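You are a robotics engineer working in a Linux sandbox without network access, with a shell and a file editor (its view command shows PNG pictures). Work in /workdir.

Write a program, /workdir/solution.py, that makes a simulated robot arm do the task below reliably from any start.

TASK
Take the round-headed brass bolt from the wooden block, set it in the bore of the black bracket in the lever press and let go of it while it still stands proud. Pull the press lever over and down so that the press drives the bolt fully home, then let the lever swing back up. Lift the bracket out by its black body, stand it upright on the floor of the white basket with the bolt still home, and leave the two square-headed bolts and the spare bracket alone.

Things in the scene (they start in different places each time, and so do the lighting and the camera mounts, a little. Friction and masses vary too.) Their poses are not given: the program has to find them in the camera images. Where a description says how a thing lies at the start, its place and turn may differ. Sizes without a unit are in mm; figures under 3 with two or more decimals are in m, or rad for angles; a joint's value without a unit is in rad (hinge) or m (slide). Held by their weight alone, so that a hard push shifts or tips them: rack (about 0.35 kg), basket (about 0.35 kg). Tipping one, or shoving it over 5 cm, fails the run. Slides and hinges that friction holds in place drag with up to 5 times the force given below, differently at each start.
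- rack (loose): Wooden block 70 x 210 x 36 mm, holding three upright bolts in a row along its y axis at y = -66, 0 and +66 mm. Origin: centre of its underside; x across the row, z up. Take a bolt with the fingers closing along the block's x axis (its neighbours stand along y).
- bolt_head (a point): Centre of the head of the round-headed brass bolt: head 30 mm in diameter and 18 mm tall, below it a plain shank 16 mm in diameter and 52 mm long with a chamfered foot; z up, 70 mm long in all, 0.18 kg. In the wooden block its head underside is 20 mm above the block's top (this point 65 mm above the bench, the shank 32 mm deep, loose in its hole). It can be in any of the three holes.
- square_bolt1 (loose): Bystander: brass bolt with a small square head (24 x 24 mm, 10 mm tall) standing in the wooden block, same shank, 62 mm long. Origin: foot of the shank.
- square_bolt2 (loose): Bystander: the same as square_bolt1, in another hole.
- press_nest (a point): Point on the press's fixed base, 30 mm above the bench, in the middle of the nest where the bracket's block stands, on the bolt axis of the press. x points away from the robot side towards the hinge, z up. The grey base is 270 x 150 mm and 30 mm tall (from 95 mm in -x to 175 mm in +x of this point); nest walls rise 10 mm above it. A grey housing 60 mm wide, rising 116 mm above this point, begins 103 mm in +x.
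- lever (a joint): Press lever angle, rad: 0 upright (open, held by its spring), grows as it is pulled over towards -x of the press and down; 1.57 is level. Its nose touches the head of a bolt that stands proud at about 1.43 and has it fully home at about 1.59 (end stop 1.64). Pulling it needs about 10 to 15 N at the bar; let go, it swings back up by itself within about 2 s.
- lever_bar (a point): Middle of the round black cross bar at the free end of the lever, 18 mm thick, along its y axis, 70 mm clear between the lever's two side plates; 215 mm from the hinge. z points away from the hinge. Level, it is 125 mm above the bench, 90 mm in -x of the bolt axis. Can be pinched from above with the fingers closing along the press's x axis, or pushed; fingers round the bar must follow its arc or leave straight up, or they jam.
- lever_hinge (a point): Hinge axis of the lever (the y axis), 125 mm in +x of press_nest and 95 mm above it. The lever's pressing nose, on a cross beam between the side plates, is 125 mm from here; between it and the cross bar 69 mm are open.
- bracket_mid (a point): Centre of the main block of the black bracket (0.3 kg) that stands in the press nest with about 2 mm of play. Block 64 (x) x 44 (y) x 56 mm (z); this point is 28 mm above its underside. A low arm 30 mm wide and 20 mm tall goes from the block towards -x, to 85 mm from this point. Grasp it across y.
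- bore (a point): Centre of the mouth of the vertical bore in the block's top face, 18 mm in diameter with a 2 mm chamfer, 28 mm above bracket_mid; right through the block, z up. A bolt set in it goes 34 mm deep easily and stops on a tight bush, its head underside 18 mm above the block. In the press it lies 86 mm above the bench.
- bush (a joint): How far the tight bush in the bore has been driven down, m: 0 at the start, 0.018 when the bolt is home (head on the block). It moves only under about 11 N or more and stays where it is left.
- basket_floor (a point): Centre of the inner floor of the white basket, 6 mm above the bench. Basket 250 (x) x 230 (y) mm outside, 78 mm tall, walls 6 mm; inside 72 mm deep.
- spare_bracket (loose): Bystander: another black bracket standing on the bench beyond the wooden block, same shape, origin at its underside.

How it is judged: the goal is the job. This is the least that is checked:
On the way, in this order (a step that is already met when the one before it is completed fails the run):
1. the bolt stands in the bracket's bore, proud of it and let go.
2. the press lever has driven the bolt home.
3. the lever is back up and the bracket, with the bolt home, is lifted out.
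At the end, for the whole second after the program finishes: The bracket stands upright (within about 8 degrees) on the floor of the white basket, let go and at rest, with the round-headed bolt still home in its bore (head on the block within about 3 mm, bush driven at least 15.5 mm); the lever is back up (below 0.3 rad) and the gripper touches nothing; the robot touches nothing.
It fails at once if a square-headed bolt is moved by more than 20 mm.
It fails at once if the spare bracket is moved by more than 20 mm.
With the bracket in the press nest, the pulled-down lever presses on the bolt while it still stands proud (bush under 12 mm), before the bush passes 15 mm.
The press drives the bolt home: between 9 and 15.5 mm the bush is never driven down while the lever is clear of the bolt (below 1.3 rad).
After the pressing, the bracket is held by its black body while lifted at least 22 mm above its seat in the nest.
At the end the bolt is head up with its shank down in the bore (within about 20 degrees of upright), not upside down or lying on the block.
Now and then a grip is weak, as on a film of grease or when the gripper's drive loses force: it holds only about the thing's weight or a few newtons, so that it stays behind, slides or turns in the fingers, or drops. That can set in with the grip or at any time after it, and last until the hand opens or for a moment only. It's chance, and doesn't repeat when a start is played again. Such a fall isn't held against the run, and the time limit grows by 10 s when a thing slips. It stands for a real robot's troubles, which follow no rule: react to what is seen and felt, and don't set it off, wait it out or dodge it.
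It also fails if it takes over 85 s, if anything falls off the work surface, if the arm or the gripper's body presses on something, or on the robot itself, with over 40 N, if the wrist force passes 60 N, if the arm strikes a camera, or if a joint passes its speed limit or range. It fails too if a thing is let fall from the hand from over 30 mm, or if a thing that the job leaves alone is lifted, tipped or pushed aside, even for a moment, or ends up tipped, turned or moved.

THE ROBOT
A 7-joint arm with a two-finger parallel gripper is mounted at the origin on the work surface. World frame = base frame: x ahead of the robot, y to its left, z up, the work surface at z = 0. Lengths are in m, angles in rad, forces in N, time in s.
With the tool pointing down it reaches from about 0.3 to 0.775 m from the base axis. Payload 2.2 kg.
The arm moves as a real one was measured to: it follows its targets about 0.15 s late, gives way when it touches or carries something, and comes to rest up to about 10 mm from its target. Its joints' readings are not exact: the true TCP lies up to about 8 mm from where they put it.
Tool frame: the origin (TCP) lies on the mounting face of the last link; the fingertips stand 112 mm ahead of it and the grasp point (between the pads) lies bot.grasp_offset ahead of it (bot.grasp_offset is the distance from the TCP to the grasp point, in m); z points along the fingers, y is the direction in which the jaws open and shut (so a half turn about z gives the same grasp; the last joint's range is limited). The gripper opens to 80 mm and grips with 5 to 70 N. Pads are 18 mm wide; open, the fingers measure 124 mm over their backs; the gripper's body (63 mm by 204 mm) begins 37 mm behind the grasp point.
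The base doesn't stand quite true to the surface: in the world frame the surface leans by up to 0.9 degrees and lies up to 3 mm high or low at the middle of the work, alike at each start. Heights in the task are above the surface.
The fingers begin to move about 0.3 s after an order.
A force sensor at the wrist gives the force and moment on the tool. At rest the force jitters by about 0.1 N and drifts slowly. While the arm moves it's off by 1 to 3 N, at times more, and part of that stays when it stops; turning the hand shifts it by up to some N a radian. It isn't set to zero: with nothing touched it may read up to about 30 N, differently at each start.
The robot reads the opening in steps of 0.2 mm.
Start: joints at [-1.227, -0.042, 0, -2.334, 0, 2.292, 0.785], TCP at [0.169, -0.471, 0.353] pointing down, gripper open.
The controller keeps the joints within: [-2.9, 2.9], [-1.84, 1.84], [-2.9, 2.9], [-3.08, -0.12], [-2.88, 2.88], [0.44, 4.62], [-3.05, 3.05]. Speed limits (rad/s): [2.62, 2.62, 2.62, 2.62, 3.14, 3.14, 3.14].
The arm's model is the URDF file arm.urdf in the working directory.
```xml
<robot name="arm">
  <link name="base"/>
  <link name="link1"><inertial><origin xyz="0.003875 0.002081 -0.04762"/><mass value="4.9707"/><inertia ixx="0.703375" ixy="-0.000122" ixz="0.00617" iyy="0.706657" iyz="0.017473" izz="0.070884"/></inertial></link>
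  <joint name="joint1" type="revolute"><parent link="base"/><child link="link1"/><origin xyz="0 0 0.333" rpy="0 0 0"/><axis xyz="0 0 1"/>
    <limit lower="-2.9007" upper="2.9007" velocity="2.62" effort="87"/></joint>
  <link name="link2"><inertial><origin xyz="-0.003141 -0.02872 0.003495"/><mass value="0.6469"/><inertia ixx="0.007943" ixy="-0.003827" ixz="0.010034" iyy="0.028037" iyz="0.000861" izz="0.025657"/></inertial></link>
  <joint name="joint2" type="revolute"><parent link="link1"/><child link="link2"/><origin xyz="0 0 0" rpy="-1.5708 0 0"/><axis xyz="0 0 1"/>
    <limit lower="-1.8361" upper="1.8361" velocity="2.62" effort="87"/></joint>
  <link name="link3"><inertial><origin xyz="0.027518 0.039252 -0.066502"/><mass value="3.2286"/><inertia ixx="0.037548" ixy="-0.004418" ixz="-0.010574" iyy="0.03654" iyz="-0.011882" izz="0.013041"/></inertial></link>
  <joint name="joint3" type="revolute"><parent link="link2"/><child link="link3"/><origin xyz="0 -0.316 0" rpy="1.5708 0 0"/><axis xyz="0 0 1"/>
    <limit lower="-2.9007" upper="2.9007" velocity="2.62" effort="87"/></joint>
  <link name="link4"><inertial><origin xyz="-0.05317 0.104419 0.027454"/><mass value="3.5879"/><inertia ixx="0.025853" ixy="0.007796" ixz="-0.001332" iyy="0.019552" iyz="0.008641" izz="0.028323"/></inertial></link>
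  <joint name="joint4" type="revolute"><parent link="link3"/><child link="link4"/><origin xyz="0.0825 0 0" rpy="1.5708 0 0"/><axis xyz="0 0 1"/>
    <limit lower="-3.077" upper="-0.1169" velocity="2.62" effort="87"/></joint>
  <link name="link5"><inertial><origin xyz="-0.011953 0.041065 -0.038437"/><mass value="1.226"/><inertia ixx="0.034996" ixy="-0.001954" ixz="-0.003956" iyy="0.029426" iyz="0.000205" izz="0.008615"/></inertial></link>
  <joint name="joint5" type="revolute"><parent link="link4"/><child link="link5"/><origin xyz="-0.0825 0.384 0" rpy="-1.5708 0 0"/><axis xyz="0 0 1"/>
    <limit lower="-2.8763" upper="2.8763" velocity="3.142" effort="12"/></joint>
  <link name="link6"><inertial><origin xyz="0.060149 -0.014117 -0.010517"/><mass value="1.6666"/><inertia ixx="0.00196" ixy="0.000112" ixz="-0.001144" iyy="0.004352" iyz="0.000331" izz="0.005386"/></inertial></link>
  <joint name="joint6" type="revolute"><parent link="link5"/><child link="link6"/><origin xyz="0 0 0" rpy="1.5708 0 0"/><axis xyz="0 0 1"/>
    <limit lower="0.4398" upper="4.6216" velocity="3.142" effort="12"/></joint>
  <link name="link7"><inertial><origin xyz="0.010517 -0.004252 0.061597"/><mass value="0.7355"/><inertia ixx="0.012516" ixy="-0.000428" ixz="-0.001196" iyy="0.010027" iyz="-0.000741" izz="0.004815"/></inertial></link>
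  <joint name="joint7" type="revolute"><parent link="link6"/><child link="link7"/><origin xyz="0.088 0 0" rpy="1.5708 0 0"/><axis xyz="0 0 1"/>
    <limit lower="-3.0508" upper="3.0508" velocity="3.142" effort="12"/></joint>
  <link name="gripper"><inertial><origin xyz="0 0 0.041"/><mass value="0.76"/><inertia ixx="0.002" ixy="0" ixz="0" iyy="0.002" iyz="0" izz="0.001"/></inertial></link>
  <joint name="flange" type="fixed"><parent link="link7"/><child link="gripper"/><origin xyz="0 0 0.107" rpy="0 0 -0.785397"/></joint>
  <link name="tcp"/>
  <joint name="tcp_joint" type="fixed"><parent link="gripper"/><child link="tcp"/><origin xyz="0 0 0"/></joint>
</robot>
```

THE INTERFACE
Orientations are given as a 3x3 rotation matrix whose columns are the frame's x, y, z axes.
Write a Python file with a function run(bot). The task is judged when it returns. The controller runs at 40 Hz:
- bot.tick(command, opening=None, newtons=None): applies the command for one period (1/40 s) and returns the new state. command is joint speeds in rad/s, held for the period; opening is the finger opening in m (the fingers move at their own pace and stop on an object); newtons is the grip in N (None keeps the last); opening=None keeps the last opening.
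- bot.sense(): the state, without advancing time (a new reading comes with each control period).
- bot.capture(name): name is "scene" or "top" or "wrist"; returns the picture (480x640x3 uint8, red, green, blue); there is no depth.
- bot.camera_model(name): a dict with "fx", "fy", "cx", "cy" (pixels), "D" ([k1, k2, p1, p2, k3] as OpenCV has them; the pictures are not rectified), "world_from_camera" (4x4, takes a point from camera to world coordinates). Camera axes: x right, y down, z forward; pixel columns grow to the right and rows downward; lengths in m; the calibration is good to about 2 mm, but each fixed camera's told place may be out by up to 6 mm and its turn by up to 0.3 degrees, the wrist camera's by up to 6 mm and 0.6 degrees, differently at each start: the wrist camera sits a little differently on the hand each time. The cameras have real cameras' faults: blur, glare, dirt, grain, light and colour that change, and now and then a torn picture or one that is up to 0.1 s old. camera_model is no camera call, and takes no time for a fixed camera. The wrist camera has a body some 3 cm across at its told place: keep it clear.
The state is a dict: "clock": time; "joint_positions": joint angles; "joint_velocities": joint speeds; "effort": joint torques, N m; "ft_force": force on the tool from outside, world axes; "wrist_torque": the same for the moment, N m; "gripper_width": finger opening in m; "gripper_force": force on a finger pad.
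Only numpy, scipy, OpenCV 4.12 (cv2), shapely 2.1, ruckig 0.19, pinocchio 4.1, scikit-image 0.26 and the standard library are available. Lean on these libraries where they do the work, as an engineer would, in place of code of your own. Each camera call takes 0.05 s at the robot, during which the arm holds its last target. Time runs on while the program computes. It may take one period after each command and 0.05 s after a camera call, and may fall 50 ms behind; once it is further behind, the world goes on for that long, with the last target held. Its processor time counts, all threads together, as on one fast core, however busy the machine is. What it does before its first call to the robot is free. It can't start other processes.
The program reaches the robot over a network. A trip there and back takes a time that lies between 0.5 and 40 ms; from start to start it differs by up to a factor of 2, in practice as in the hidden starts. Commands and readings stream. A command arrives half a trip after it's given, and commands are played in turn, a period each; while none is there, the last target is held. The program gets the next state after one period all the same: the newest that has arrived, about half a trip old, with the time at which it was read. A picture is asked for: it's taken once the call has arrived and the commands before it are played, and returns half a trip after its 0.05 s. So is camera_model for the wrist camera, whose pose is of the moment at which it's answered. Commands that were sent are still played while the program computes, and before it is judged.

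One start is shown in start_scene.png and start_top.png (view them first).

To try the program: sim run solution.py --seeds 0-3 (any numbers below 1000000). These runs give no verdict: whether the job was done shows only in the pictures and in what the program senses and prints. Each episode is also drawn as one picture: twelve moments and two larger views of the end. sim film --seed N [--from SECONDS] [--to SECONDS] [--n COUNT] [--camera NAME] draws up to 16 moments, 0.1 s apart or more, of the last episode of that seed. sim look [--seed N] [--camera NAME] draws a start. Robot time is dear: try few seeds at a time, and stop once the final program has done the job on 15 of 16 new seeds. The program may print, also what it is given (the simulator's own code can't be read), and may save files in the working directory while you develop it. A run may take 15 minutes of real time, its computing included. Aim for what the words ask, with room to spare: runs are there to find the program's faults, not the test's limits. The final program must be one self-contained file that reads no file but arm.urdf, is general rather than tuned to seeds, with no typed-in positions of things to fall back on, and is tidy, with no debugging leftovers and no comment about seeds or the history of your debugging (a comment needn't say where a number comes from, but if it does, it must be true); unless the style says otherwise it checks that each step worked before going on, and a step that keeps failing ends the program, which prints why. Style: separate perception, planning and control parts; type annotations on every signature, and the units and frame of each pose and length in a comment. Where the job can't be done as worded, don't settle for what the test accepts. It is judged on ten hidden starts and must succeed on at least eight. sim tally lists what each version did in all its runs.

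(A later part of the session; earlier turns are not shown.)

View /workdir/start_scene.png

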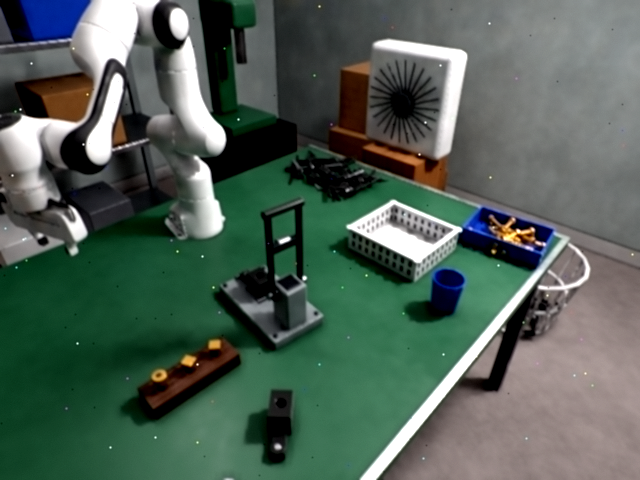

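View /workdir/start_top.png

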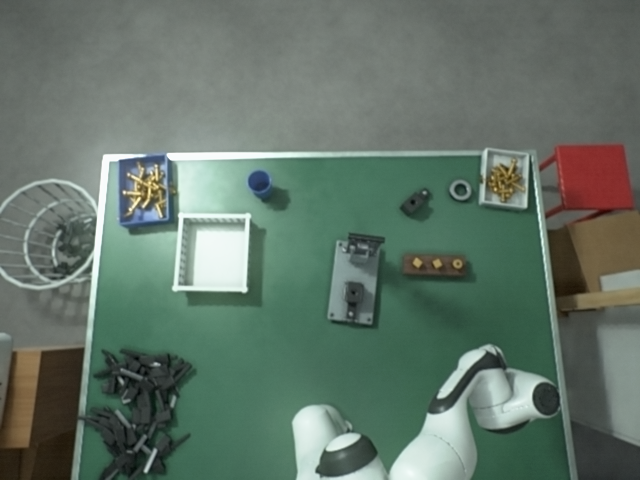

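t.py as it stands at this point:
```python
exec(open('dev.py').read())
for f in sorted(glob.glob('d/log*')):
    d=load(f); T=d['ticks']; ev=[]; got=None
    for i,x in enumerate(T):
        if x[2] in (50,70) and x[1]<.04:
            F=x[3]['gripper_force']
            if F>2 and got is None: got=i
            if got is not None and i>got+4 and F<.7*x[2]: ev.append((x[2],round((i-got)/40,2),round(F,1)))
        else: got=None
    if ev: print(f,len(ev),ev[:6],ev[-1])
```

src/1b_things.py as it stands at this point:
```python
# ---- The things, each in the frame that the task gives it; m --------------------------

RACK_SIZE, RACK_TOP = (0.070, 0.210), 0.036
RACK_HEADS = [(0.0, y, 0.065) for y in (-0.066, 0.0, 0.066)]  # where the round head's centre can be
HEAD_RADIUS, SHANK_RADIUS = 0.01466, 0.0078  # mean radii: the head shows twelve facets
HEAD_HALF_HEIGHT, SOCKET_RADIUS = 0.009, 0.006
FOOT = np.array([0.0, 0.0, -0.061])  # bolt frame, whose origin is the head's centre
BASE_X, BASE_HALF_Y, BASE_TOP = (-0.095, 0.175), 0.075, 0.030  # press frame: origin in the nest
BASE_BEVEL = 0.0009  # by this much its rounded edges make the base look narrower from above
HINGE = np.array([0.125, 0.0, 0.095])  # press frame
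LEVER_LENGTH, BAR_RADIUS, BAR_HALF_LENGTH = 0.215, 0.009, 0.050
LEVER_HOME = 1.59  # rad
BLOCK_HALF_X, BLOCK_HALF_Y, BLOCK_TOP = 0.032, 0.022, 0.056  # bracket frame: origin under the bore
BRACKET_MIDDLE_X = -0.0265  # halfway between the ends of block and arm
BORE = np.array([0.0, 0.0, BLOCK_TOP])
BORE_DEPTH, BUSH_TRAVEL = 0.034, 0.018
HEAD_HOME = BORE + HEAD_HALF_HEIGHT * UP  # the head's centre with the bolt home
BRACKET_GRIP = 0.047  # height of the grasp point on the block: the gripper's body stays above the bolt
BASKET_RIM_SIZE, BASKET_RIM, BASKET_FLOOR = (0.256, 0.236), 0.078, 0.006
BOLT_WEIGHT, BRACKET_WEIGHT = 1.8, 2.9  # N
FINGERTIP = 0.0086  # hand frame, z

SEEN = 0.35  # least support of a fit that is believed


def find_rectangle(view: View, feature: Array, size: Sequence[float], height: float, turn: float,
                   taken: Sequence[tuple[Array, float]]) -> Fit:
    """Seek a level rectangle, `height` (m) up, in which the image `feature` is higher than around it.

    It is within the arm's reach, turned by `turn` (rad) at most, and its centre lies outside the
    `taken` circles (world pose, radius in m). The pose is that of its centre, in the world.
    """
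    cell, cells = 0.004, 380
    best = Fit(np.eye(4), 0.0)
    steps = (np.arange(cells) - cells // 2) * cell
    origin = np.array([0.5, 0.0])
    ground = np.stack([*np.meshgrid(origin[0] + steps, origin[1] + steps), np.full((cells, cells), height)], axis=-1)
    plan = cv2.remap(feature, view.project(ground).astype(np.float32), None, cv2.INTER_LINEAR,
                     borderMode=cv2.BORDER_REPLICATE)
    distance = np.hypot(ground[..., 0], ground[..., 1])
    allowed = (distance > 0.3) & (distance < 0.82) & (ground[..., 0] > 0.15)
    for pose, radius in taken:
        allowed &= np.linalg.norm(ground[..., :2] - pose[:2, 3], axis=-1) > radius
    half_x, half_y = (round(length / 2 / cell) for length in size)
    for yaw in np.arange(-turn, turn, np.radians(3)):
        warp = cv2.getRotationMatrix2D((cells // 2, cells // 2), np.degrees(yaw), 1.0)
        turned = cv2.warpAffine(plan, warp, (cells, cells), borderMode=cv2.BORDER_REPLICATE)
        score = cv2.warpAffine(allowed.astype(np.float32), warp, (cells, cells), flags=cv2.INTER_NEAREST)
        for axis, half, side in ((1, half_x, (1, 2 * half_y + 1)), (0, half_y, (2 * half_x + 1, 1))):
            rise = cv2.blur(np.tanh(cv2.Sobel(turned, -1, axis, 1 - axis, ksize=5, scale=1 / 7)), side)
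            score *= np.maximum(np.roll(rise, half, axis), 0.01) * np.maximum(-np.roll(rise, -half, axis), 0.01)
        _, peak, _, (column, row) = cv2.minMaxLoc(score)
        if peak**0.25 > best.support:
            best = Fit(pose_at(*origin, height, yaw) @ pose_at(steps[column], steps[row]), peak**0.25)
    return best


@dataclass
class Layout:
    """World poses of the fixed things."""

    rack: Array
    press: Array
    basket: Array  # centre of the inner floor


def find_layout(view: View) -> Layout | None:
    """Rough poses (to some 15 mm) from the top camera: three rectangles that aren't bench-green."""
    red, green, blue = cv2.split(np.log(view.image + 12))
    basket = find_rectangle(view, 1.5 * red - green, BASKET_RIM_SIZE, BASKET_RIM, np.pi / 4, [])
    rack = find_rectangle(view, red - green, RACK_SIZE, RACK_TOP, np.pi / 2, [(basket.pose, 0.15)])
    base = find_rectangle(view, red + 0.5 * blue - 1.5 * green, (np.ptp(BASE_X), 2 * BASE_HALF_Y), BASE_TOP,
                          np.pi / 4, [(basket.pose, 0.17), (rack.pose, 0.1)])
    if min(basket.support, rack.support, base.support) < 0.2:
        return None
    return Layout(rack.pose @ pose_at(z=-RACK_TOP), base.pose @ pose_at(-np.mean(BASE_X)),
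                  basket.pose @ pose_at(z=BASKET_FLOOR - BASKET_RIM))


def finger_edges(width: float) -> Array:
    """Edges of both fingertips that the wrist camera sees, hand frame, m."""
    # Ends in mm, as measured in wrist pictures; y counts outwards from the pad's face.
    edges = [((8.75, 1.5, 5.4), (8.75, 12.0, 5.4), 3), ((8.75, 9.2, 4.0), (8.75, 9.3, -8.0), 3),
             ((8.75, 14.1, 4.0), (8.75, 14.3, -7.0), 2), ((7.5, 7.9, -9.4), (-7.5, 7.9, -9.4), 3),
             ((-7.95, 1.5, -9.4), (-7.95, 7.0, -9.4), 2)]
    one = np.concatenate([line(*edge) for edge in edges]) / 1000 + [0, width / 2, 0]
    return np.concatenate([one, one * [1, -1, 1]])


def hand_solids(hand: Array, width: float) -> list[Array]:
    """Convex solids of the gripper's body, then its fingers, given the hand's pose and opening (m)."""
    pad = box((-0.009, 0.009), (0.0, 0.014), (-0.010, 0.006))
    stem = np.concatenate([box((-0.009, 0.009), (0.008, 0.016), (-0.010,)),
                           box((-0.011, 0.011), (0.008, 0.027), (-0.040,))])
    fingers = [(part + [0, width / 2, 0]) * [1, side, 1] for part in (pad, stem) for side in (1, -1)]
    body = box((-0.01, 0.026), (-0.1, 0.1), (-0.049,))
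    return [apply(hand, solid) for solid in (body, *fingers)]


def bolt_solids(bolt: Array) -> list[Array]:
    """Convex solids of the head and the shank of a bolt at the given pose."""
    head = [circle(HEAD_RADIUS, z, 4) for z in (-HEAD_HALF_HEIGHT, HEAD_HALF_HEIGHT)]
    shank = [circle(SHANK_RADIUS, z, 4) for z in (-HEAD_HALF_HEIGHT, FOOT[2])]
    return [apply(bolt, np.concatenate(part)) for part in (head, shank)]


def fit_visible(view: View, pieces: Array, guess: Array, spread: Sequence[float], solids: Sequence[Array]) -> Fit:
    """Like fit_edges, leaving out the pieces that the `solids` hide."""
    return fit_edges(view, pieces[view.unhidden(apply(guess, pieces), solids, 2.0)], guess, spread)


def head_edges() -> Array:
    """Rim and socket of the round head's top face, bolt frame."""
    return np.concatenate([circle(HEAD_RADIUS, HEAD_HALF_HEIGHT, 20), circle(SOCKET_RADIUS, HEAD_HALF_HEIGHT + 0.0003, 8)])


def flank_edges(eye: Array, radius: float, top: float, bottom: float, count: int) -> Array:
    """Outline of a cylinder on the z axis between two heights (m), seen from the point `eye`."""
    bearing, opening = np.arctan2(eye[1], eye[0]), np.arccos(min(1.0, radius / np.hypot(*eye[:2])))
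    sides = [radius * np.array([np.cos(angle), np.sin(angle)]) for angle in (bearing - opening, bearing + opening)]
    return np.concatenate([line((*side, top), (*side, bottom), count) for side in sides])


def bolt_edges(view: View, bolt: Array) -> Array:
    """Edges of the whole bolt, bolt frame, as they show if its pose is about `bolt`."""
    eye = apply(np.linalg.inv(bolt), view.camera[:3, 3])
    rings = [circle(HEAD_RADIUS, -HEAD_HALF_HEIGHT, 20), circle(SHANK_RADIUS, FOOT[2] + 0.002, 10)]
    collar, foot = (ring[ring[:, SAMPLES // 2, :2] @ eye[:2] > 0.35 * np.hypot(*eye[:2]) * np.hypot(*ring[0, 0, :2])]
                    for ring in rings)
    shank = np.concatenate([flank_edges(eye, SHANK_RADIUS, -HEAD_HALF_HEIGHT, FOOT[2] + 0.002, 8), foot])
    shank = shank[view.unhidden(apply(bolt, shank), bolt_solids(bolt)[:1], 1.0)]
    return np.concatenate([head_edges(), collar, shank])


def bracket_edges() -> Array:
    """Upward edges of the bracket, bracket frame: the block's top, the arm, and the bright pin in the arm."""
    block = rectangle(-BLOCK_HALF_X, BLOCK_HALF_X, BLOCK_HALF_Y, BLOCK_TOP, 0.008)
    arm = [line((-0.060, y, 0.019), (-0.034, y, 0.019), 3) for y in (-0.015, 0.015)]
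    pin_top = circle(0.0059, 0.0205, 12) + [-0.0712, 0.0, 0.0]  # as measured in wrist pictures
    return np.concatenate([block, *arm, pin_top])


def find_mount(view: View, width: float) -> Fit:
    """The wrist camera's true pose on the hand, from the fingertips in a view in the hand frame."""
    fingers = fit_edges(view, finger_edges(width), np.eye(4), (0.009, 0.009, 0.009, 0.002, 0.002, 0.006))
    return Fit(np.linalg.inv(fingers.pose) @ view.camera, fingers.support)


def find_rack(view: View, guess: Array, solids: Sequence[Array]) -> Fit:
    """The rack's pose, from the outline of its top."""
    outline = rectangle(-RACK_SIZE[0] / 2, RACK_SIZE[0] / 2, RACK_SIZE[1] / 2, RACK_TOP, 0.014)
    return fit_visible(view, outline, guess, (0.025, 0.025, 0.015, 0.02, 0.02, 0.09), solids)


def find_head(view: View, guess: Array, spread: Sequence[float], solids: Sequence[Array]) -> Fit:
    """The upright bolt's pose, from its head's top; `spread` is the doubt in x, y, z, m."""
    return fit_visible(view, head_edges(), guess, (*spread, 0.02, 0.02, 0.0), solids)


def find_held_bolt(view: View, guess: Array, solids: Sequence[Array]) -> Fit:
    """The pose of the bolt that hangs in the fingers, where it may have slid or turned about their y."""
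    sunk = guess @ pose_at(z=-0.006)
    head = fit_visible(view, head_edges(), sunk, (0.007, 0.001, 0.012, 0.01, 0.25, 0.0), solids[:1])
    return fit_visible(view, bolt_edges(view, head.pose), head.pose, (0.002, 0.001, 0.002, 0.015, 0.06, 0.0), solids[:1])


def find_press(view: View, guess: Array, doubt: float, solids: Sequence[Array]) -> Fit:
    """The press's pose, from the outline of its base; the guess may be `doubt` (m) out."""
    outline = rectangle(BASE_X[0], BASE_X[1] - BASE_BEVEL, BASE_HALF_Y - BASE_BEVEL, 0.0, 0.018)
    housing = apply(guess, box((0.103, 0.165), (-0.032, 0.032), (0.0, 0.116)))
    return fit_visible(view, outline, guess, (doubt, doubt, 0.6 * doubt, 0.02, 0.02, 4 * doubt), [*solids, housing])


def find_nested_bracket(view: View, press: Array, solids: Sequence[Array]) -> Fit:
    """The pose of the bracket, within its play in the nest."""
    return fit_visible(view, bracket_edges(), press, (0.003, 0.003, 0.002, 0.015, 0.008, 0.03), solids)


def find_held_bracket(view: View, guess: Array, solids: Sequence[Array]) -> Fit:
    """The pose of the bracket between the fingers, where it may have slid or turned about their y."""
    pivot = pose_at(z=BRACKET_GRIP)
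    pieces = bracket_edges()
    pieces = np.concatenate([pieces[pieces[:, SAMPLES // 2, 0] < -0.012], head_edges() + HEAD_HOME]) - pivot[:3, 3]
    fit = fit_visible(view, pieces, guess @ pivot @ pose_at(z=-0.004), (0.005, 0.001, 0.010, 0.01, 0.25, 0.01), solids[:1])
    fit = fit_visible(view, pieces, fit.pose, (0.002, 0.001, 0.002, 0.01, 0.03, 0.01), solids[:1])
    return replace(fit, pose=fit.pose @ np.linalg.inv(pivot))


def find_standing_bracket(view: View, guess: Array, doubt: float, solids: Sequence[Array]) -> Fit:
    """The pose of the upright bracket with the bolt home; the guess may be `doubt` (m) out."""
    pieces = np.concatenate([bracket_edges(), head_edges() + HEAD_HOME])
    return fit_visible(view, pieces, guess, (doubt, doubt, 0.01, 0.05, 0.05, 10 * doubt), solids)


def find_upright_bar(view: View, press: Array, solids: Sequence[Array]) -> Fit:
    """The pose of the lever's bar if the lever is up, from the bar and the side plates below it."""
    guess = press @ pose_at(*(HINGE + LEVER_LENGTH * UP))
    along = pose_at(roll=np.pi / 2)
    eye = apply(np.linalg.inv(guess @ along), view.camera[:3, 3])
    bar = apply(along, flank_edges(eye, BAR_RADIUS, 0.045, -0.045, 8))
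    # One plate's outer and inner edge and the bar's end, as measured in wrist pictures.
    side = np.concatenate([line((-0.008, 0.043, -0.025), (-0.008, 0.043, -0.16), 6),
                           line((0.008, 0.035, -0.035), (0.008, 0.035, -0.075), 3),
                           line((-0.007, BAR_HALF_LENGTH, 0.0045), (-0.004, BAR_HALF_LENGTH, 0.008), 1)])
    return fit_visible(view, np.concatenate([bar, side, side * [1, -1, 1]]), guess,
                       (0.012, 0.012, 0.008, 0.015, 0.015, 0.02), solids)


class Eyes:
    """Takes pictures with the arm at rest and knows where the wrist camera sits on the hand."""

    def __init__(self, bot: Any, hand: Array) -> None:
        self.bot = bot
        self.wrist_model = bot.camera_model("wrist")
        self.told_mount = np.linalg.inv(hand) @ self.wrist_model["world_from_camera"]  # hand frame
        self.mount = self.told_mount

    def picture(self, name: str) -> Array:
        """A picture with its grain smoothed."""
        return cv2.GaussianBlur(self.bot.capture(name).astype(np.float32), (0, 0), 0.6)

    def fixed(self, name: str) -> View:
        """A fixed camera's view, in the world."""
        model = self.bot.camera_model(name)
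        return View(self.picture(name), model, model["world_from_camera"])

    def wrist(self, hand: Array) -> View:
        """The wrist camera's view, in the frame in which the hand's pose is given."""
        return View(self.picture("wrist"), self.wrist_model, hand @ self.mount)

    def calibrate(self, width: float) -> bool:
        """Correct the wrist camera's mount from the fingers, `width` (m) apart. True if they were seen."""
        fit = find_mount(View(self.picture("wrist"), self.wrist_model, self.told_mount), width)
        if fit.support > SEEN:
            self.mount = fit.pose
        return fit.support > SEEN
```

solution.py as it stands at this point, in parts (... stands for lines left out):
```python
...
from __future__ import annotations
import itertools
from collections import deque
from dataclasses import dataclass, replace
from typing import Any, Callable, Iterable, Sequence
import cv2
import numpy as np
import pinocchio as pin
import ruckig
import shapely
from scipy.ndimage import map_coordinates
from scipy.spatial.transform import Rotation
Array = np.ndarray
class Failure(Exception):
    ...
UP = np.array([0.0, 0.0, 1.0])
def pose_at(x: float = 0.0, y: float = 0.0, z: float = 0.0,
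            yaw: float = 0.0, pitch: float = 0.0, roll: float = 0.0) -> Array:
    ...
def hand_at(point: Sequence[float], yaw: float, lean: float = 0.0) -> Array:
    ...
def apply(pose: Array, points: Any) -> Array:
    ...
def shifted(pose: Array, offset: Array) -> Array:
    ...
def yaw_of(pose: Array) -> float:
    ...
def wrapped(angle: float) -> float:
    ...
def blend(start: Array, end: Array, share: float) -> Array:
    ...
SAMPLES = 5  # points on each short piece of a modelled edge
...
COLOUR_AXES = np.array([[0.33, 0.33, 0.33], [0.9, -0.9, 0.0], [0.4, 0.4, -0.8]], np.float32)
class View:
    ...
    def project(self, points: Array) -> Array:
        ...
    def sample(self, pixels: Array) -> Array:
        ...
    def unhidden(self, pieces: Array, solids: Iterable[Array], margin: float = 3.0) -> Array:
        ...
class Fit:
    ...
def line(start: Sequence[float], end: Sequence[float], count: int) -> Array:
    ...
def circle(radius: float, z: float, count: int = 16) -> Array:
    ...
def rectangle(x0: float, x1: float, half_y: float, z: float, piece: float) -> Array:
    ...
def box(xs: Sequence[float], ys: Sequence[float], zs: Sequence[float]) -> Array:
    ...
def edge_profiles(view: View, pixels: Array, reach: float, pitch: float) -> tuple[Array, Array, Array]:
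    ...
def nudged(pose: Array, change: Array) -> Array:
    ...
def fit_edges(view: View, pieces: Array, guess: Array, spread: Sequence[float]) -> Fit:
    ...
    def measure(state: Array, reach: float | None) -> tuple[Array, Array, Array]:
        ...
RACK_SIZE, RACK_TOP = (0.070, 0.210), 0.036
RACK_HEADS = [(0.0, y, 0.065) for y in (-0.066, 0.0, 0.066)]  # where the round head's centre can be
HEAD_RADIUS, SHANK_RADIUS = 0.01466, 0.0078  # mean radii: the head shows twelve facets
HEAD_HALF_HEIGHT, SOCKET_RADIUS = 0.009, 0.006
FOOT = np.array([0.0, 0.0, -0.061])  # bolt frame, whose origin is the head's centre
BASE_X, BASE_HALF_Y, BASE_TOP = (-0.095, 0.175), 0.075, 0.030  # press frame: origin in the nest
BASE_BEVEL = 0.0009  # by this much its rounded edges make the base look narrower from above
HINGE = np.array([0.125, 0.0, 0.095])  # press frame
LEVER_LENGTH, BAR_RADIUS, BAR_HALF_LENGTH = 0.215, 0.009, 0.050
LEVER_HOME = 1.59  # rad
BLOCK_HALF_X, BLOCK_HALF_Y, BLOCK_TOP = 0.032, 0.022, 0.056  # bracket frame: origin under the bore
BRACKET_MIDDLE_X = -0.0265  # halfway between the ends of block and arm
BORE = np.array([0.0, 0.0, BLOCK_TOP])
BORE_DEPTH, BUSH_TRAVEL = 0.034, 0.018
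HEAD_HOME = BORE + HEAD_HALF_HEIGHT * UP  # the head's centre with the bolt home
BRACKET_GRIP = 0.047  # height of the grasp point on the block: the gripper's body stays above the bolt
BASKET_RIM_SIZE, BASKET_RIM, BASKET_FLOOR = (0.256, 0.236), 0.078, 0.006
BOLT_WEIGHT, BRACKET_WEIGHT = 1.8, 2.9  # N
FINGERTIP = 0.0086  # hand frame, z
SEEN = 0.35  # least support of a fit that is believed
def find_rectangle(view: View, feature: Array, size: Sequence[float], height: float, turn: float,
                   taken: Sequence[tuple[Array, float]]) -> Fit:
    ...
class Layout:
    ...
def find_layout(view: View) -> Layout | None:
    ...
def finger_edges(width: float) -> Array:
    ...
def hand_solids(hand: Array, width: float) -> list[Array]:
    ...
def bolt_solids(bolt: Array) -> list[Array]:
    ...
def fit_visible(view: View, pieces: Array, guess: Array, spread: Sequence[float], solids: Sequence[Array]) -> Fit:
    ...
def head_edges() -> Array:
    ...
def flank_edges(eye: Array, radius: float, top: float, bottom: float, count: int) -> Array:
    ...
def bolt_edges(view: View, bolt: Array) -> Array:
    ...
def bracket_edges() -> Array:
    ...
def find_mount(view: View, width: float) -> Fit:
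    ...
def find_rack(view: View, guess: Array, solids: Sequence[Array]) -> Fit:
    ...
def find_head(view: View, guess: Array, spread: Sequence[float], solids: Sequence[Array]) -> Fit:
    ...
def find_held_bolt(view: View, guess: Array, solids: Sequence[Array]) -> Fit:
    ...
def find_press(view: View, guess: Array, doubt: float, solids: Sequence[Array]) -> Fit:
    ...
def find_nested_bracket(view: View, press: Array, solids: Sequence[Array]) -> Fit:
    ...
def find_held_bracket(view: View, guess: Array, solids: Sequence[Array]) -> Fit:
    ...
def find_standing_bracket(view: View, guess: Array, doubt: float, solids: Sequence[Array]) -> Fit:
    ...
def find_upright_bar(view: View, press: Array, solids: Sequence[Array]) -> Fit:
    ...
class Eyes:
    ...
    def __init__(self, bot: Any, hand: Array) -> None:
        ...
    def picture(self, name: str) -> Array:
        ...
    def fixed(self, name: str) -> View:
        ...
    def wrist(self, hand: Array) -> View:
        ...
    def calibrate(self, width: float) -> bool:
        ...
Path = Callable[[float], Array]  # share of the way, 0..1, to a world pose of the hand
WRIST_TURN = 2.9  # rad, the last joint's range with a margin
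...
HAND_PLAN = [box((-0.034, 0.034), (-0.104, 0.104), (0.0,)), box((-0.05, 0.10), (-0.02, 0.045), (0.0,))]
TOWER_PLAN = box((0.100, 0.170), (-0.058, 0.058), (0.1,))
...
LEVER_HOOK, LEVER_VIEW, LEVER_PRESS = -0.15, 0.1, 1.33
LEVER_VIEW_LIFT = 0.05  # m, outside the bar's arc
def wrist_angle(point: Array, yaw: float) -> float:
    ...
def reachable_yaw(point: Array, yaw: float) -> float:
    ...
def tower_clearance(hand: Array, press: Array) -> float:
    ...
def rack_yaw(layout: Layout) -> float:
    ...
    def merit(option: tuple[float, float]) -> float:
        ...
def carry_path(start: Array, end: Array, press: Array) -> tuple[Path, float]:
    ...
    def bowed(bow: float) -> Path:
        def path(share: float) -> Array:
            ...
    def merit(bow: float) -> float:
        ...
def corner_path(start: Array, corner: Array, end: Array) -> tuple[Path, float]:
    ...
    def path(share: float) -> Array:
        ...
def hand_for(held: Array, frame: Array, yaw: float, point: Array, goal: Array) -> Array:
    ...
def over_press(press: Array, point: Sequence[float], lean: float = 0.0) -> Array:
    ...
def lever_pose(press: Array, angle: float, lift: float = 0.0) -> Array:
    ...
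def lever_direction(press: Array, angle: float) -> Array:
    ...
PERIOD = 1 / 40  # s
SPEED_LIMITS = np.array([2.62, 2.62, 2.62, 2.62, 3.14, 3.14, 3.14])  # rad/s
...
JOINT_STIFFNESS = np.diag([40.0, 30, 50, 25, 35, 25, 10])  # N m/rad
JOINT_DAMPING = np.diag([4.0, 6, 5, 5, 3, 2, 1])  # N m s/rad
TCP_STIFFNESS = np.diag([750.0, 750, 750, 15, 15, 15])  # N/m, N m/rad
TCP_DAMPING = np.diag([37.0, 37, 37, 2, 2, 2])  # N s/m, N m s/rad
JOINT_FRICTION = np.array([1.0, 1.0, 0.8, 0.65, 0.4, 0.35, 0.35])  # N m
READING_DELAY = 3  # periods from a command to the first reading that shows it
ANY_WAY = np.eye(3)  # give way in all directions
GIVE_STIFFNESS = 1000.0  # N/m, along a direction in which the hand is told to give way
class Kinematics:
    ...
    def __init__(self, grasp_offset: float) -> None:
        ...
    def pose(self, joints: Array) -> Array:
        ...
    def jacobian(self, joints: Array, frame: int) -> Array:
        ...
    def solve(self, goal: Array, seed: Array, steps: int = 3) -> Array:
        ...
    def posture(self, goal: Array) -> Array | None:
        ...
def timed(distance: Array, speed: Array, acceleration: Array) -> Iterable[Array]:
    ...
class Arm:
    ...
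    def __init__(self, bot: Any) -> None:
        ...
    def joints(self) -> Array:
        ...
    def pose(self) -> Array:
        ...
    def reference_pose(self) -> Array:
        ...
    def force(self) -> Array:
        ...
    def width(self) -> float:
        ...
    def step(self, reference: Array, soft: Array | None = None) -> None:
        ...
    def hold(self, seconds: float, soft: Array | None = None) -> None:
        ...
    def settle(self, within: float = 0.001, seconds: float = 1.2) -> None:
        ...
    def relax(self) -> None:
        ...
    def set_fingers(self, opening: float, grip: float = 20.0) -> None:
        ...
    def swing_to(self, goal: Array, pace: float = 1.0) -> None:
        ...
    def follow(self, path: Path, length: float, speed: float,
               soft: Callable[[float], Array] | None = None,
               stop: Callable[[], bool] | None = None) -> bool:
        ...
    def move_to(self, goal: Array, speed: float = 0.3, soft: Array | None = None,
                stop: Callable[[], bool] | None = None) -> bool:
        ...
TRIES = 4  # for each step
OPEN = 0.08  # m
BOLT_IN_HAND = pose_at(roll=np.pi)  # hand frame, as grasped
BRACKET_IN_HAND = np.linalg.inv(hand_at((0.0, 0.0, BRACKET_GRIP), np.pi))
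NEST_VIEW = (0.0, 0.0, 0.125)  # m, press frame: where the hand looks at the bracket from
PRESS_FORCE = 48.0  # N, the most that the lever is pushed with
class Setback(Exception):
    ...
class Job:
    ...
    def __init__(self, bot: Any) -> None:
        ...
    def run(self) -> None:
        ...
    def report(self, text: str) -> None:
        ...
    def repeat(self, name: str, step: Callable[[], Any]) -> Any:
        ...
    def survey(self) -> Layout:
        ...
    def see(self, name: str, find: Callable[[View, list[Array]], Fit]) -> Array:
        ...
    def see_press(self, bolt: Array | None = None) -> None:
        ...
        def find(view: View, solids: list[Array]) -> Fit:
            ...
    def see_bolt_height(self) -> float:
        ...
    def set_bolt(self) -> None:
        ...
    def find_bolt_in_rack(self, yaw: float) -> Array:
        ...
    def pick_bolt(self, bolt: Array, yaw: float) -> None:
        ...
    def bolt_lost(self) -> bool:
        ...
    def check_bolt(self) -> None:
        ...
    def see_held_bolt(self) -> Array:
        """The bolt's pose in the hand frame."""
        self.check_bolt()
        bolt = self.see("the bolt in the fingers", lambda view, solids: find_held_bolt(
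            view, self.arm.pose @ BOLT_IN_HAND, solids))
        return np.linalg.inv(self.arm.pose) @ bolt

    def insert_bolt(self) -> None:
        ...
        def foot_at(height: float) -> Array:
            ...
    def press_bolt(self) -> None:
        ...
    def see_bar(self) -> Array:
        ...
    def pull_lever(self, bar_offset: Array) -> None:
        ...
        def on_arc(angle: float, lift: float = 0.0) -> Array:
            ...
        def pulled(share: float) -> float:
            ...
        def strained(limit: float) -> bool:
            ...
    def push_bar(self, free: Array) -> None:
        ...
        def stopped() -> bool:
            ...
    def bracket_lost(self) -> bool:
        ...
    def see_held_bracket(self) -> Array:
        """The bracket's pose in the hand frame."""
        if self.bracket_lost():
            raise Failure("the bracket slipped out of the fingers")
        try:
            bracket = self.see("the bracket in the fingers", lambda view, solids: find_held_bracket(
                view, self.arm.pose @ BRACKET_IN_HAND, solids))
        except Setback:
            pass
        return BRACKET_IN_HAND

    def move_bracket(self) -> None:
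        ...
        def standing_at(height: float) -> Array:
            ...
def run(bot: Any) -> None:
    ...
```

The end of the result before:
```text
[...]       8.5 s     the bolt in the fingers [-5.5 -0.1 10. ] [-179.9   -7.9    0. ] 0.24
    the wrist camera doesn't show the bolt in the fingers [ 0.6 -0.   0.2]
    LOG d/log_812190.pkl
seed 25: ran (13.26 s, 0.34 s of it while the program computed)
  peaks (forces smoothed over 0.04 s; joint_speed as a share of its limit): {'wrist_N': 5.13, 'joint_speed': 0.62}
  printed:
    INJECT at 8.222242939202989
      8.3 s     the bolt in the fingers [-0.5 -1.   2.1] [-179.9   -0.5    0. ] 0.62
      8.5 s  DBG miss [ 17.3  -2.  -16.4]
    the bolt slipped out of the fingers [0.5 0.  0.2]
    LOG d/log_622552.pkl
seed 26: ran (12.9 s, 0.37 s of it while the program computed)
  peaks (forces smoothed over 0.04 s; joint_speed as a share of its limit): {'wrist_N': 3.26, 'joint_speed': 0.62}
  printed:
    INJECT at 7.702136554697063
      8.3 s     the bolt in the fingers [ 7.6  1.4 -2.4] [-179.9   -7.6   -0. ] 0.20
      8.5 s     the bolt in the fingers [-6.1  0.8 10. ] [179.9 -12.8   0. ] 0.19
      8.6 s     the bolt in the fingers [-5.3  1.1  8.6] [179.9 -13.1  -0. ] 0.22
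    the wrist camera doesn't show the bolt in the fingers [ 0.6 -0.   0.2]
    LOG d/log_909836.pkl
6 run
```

```bash
cd /workdir; python - <<'E'
exec(open('dev.py').read())
tile([(255*(load(n)['w'][-1][1][...,::-1]/255)**.8).astype(np.uint8) for n in '867005 577230 790406 812190 622552 909836'.split()],3)
E
```

View /workdir/m.png

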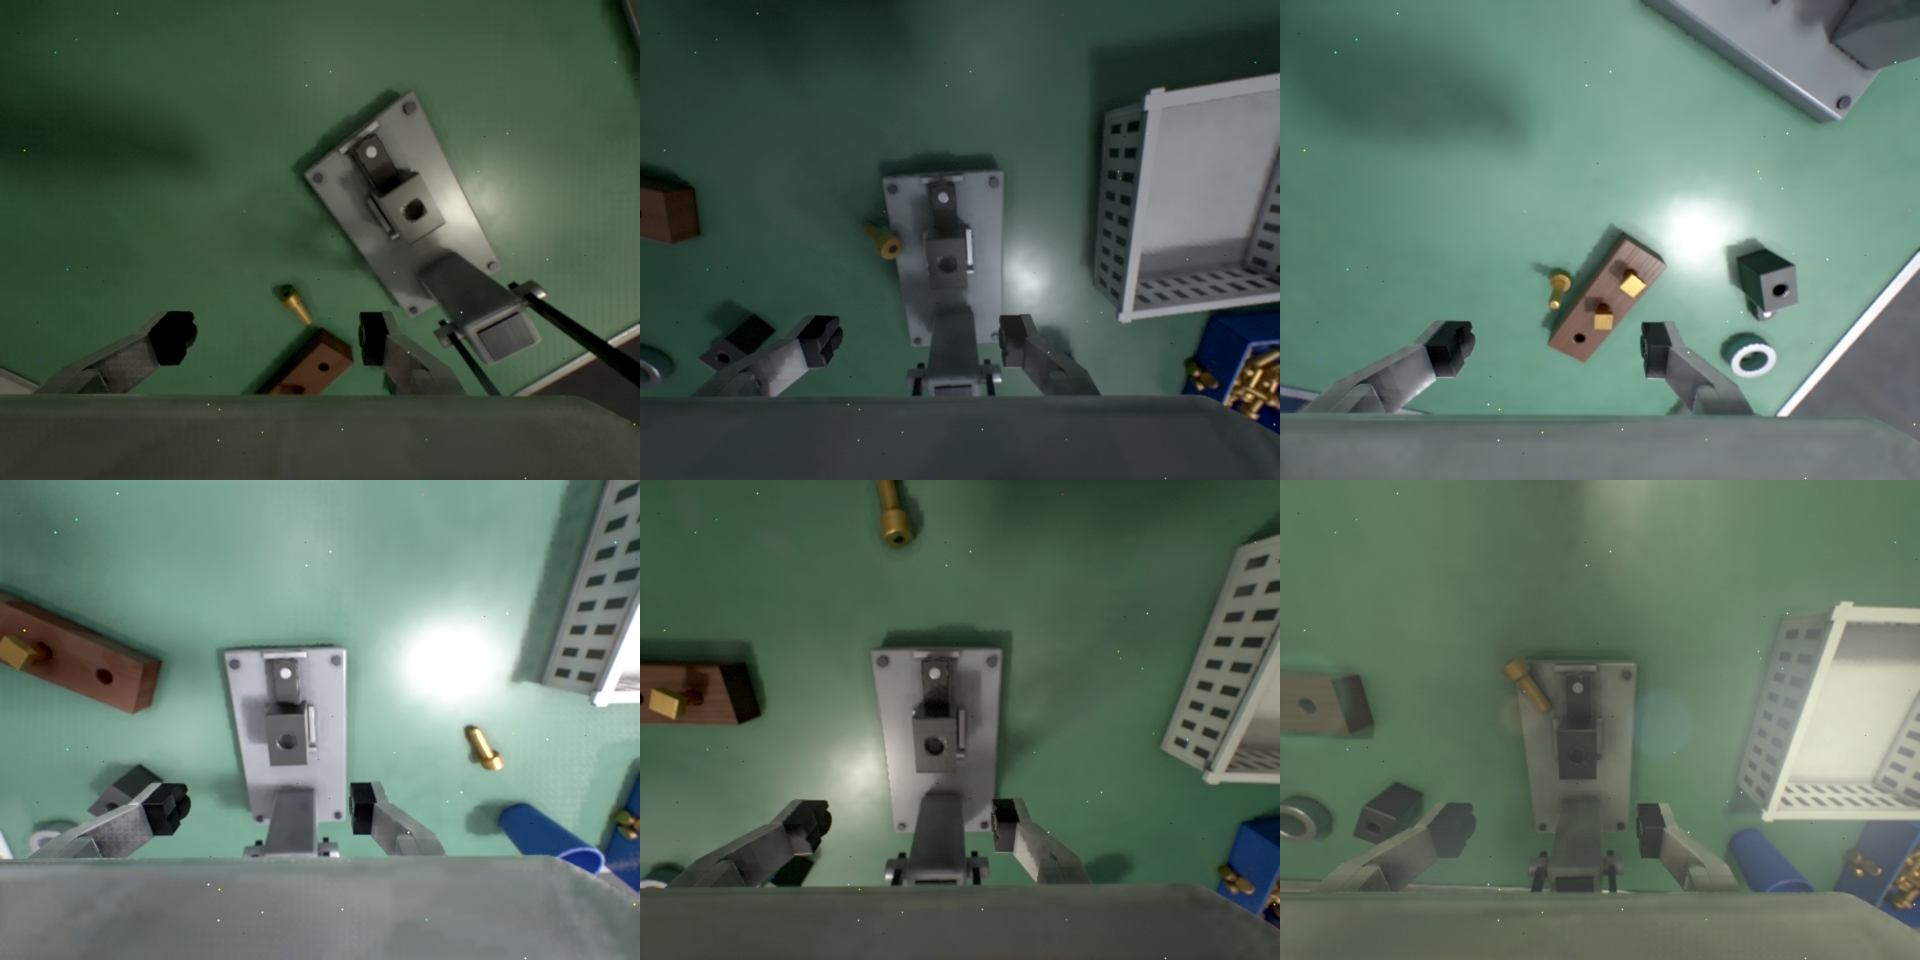

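```bash
cd /workdir; python - <<'E'
s=open('src/1b_things.py').read()
a=s.index("def bolt_edges"); b=s.index("def bracket_edges")
s=s[:a]+'''def bolt_edges(view: View, bolt: Array) -> Array:
    """Edges of the whole bolt, bolt frame, as they show if its pose is about `bolt`."""
    eye = apply(np.linalg.inv(bolt), view.camera[:3, 3])
    top, collar, foot = HEAD_HALF_HEIGHT, -HEAD_HALF_HEIGHT, FOOT[2] + 0.002

    def rim(radius: float, z: float, count: int, whole: bool) -> Array:
        ring = circle(radius, z, count)
        return ring if whole else ring[ring[:, SAMPLES // 2, :2] @ eye[:2] > 0.35 * radius * np.hypot(*eye[:2])]

    head = [head_edges() if eye[2] > top + 0.02 else rim(HEAD_RADIUS, top, 20, False),
            rim(HEAD_RADIUS, collar, 20, eye[2] < collar - 0.02), flank_edges(eye, HEAD_RADIUS, top, collar, 3)]
    shank = np.concatenate([flank_edges(eye, SHANK_RADIUS, collar, foot, 8),
                            rim(SHANK_RADIUS, foot, 10, eye[2] < foot - 0.02)])
    if eye[2] > collar:
        shank = shank[view.unhidden(apply(bolt, shank), bolt_solids(bolt)[:1], 1.0)]
    return np.concatenate([*head, shank])


'''+s[b:]
a=s.index("def find_held_bolt"); b=s.index("def find_press")
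s=s[:a]+'''def find_bolt(view: View, guess: Array, spread: Sequence[float], solids: Sequence[Array]) -> Fit:
    """The pose of the bolt, whichever way it lies; `spread` is the doubt as in fit_edges."""
    rough = fit_visible(view, bolt_edges(view, guess), guess, spread, solids).pose
    return fit_visible(view, bolt_edges(view, rough), rough, np.minimum(spread, [0.003] * 3 + [0.08] * 3), solids)


def find_held_bolt(view: View, guess: Array, solids: Sequence[Array]) -> Fit:
    """The pose of the bolt that hangs in the fingers, where it may have slid or turned about their y."""
    body = solids[:1]
    head = fit_visible(view, head_edges(), guess @ pose_at(z=-0.006), (0.007, 0.001, 0.012, 0.01, 0.25, 0.0), body)
    return find_bolt(view, head.pose, (0.002, 0.001, 0.002, 0.015, 0.06, 0.0), body)


def brass_patches(view: View, near: Array, height: float) -> list[Array]:
    """Bolt-sized brass patches round the world point `near`, nearest first.

    Each is its pixels cast on the level plane at `height` (m): world points (n, 3).
    """
    red, green, blue = cv2.split(np.log(view.image + 12))
    brass = (red - blue > 0.25) & (red - green > -0.08) & (green - blue > red - green)
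    count, labels, stats, _ = cv2.connectedComponentsWithStats(
        cv2.morphologyEx(brass.astype(np.uint8), cv2.MORPH_OPEN, np.ones((3, 3), np.uint8)))
    patches = []
    for label in (label for label in range(1, count) if 80 < stats[label, cv2.CC_STAT_AREA] < 5000):
        rows, columns = np.nonzero(labels == label)
        rays = np.c_[(columns - view.model["cx"]) / view.model["fx"], (rows - view.model["cy"]) / view.model["fy"],
                     np.ones(len(rows))] @ view.camera[:3, :3].T
        patches.append(view.camera[:3, 3] + rays * (height - view.camera[2, 3]) / np.minimum(rays[:, 2:], -0.05))
    distances = [np.linalg.norm((patch.mean(axis=0) - near)[:2]) for patch in patches]
    return [patches[index] for index in np.argsort(distances)[:4] if distances[index] < 0.33]


def best_of(fits: Iterable[Fit]) -> Fit:
    """The fit with the most support."""
    return max(fits, key=lambda fit: fit.support, default=Fit(np.eye(4), 0.0))


def find_dropped_bolt(view: View, near: Array, bench: float, solids: Sequence[Array]) -> Fit:
    """The pose of a bolt that fell at the world point `near`; `bench` is the bench's height, m."""
    def guesses(patch: Array, height: float) -> Iterable[Array]:
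        middle = patch.mean(axis=0)
        long_axis = np.linalg.svd(patch - middle, full_matrices=False)[2][0]
        heading = np.arctan2(long_axis[1], long_axis[0])
        for turn, rise in itertools.product((0.0, np.pi), (LYING_RISE, 0.6)):
            for aside in (0.0,) if rise == LYING_RISE else (-0.5, 0.0, 0.5):
                yield pose_at(*middle, heading + turn + aside, np.pi / 2 - rise) @ pose_at(z=0.022)
        if height > BASE_TOP:
            yield pose_at(*middle) @ pose_at(z=0.01)

    return best_of(find_bolt(view, guess, (0.015, 0.015, 0.015, 0.3, 0.3, 0.0), solids)
                   for height in (0.015, 0.045) for patch in brass_patches(view, near, bench + height)
                   for guess in guesses(patch, height))


'''+s[b:]
a=s.index("def find_held_bracket"); b=s.index("def find_upright_bar")
s=s[:a]+'''def find_bracket(view: View, guess: Array, spread: Sequence[float], solids: Sequence[Array],
                 pivot: float = BLOCK_TOP) -> Fit:
    """The pose of the bracket with the bolt home; `spread` as in fit_edges, about a point `pivot` (m) up its bore."""
    pieces = bracket_edges()
    pieces = pieces[view.unhidden(apply(guess, pieces), bolt_solids(guess @ pose_at(*HEAD_HOME))[:1])]
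    pieces = np.concatenate([pieces, head_edges() + HEAD_HOME]) - pivot * UP
    fit = fit_visible(view, pieces, guess @ pose_at(z=pivot), spread, solids)
    fit = fit_visible(view, pieces, fit.pose, np.minimum(spread, [0.002] * 3 + [0.03] * 3), solids)
    return replace(fit, pose=fit.pose @ pose_at(z=-pivot))


def find_held_bracket(view: View, guess: Array, solids: Sequence[Array]) -> Fit:
    """The pose of the bracket between the fingers: as grasped, unless it has clearly slid or turned."""
    still = find_bracket(view, guess, (0.003, 0.001, 0.003, 0.01, 0.015, 0.01), solids[:1], BRACKET_GRIP)
    moved = best_of(find_bracket(view, guess @ pose_at(z=BRACKET_GRIP, pitch=turn) @ pose_at(z=-BRACKET_GRIP - slide),
                                 (0.004, 0.001, 0.006, 0.01, 0.12, 0.01), solids[:1], BRACKET_GRIP)
                    for slide, turn in itertools.product((0.003, 0.013), (0.0, -0.2)))
    return moved if moved.support > still.support + 0.12 else still


def find_dropped_bracket(view: View, near: Array, bench: float, solids: Sequence[Array]) -> Fit:
    """The pose of a bracket that fell at the world point `near` and is still about upright."""
    top = BLOCK_TOP + 2 * HEAD_HALF_HEIGHT
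    return best_of(find_bracket(view, pose_at(*(patch.mean(axis=0) - top * UP), yaw),
                                (0.008, 0.008, 0.012, 0.2, 0.2, 0.27), solids)
                   for height in (0.004, BASE_TOP) for patch in brass_patches(view, near, bench + height + top)[:2]
                   for yaw in np.arange(12) * np.pi / 6)


'''+s[b:]
s=s.replace("(doubt, doubt, 0.6 * doubt, 0.02, 0.02, 4 * doubt)","doubt * np.array([1, 1, 0.6, 0.8, 0.8, 4])")
s=s.replace("BASE_X, BASE_HALF_Y, BASE_TOP =","LYING_RISE = 0.13  # rad, slope of a bolt that lies on its head's rim and its foot\nBASE_X, BASE_HALF_Y, BASE_TOP =")
open('src/1b_things.py','w').write(s)
E
cat > t.py <<'E'
exec(open('dev.py').read())
ims=[]
def VV(d,i,mount): p=d['pics'][i]; h=KIN.pose(p[2]['joint_positions']); return View(prep(p[1]),d['model'],h@mount),h,hand_solids(h,p[2]['gripper_width'])
for n in '867005 577230 790406 812190 622552 909836'.split():
    d=load(n); v,h,so=VV(d,-1,d['notes'][0][5]); t=time.time()
    f=find_dropped_bolt(v,h[:3,3],.005,so); print(n,len(brass_patches(v,h[:3,3],.02)),f.pose[:3,3]*1000,np.degrees(np.arcsin(f.pose[2,2])),f.support,time.time()-t)
    ims.append(draw(v,[apply(f.pose,bolt_edges(v,f.pose))],S=5))
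tile(ims,3)
B={}
for f in sorted(glob.glob('d/log*')):
    d=load(f)
    if not d['notes'] or len(d['notes'][0])!=6: continue
    o=[];seen=set()
    for t,nm,T,sup,i,mount in d['notes']:
        v,h,so=VV(d,i,mount) if 'fingers' in nm or 'lever' in nm else (0,0,0)
        if nm=='the bracket in the fingers':
            r=find_held_bracket(v,h@np.linalg.inv(hand_at((0,0,.046),np.pi)),so); X=np.linalg.inv(h)@r.pose; o.append('BR z%.0f p%.0f %.2f'%(X[2,3]*1000,np.degrees(pin.rpy.matrixToRpy(X[:3,:3]))[1],r.support))
        if nm=='the bolt in the fingers':
            r=find_held_bolt(v,h@pose_at(roll=np.pi),so); o.append('bolt %s %.2f'%((apply(r.pose,FOOT)-apply(T,FOOT)).round(4)*1000,r.support))
        if 'lever' in nm and sup>.5:
            for x in (.004,.006,.008,.01,.012):
                px=v.project(apply(T,line((x,-.028,-.078),(x,.028,-.078),4))); oo,nn,c=edge_profiles(v,px,4,.25); B.setdefault(x,[]).append(oo[c.mean(0).argmax()])
    print(f[6:12],*o)
print({k:(np.median(v),np.percentile(v,[15,85])) for k,v in B.items()})
E
python t.py
```

View /workdir/m.png

```text
867005 3 [ 521.5  -325.32   38.71] 29.62556466470615 0.37373463688395375 2.2126855850219727
577230 1 [533.     2.86  78.77] 56.70536521280257 0.33911750393605467 1.9179017543792725
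790406 3 [ 438.22 -420.21   22.23] 33.686147705403975 0.41257178379398207 2.113400459289551
812190 2 [ 497.98 -363.79   67.28] 34.93690358012596 0.41579118718998404 1.7064440250396729
622552 3 [261.45 -19.48  16.42] 7.626627983790812 0.5503217178227726 2.461489200592041
909836 1 [506.12 -91.72  43.24] 4.023439528866471 0.49594246979634243 1.10496187210083
539167 bolt [-0.1  0.   0.1] 0.54 bolt [-0.   0.1  0.2] 0.47 BR z43 p1 0.35 BR z42 p-1 0.42
577230
578923 bolt [-0.1  0.   0.1] 0.52 bolt [0.1 0.1 0.2] 0.48 BR z45 p-0 0.49 BR z45 p-0 0.54
617740 bolt [ 0.1  0.  -0.1] 0.57 bolt [-0.1  0.1  0.2] 0.49 BR z44 p1 0.40 BR z44 p0 0.43
622552 bolt [0.5 0.1 0.5] 0.57
642818 bolt [-0.1 -0.  -0. ] 0.56 bolt [0.1 0.  0.1] 0.53 BR z45 p1 0.51 BR z45 p-1 0.49
676506 bolt [-0.3  0.2  0.3] 0.59 bolt [-0.1  0.1  0.2] 0.60 BR z43 p2 0.49 BR z43 p2 0.50 BR z44 p0 0.43
682563 bolt [-0.   0.   0.1] 0.53 bolt [ 0.7 -0.1 -0.3] 0.49 BR z46 p0 0.51 BR z47 p-0 0.43
702459 bolt [-0.1  0.   0. ] 0.58 bolt [-0.1  0.2  0.1] 0.52 BR z42 p1 0.54 BR z42 p1 0.52
702955 bolt [-0.2 -0.   0.2] 0.58 bolt [0.2 0.1 0.2] 0.53 BR z61 p-1 0.57
756450 bolt [0.2 0.2 0.1] 0.55 bolt [-0.1  0.3  0.2] 0.49 BR z45 p1 0.45 BR z46 p0 0.44
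785282 bolt [-0.2 -0.5  0.3] 0.48 bolt [ 0.1 -0.1  0.2] 0.47 BR z42 p0 0.42 BR z42 p0 0.44 BR z42 p-0 0.48 BR z42 p-0 0.47
790406
812190 bolt [ 0.3 -0.5 -0.1] 0.22 bolt [-0.1  0.6  0.3] 0.20 bolt [ 0.6 -1.  -0.3] 0.27
817114 bolt [ 0.1 -0.   0. ] 0.51 bolt [0.2 0.1 0.6] 0.48 BR z43 p2 0.42 BR z44 p-0 0.45
817651 bolt [-0.1  0.1 -0.2] 0.52 bolt [ 0.2  0.  -0. ] 0.41 BR z45 p-0 0.40 BR z44 p1 0.46
820871 bolt [ 0.   0.1 -0. ] 0.59 bolt [-0.3 -0.   0.1] 0.60 BR z45 p2 0.43 BR z46 p1 0.47
845404 bolt [-0.1  0.1 -0.1] 0.54 bolt [ 0.4 -0.  -0.1] 0.47 BR z45 p0 0.56 BR z45 p-1 0.46
846426 bolt [-0.1  0.  -0.1] 0.59 bolt [0.2 0.  0.1] 0.56 BR z44 p0 0.39 BR z45 p-1 0.50
851332 bolt [ 0.4  0.3 -0.2] 0.55 bolt [ 0.1 -0.1 -0. ] 0.55 BR z43 p0 0.50 BR z43 p1 0.50
867005
890532 bolt [0.2 0.1 0.1] 0.59 bolt [ 0.3 -0.  -0.1] 0.50 BR z45 p0 0.55 BR z45 p0 0.52
897276 bolt [0.1 0.1 0.1] 0.60 bolt [ 0.2  0.1 -0. ] 0.53 BR z44 p0 0.50 BR z44 p1 0.49
909836 bolt [4.9 0.4 0.2] 0.24 bolt [ 1.5 -2.5 -0.8] 0.27 bolt [ 1.8 -2.9 -1.3] 0.28
{0.004: (np.float64(-1.5), array([-2., -1.])), 0.006: (np.float64(0.0), array([-0.5,  0.5])), 0.008: (np.float64(1.5), array([1.  , 1.97])), 0.01: (np.float64(3.25), array([2.75, 3.72])), 0.012: (np.float64(4.0), array([4., 4.]))}
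```

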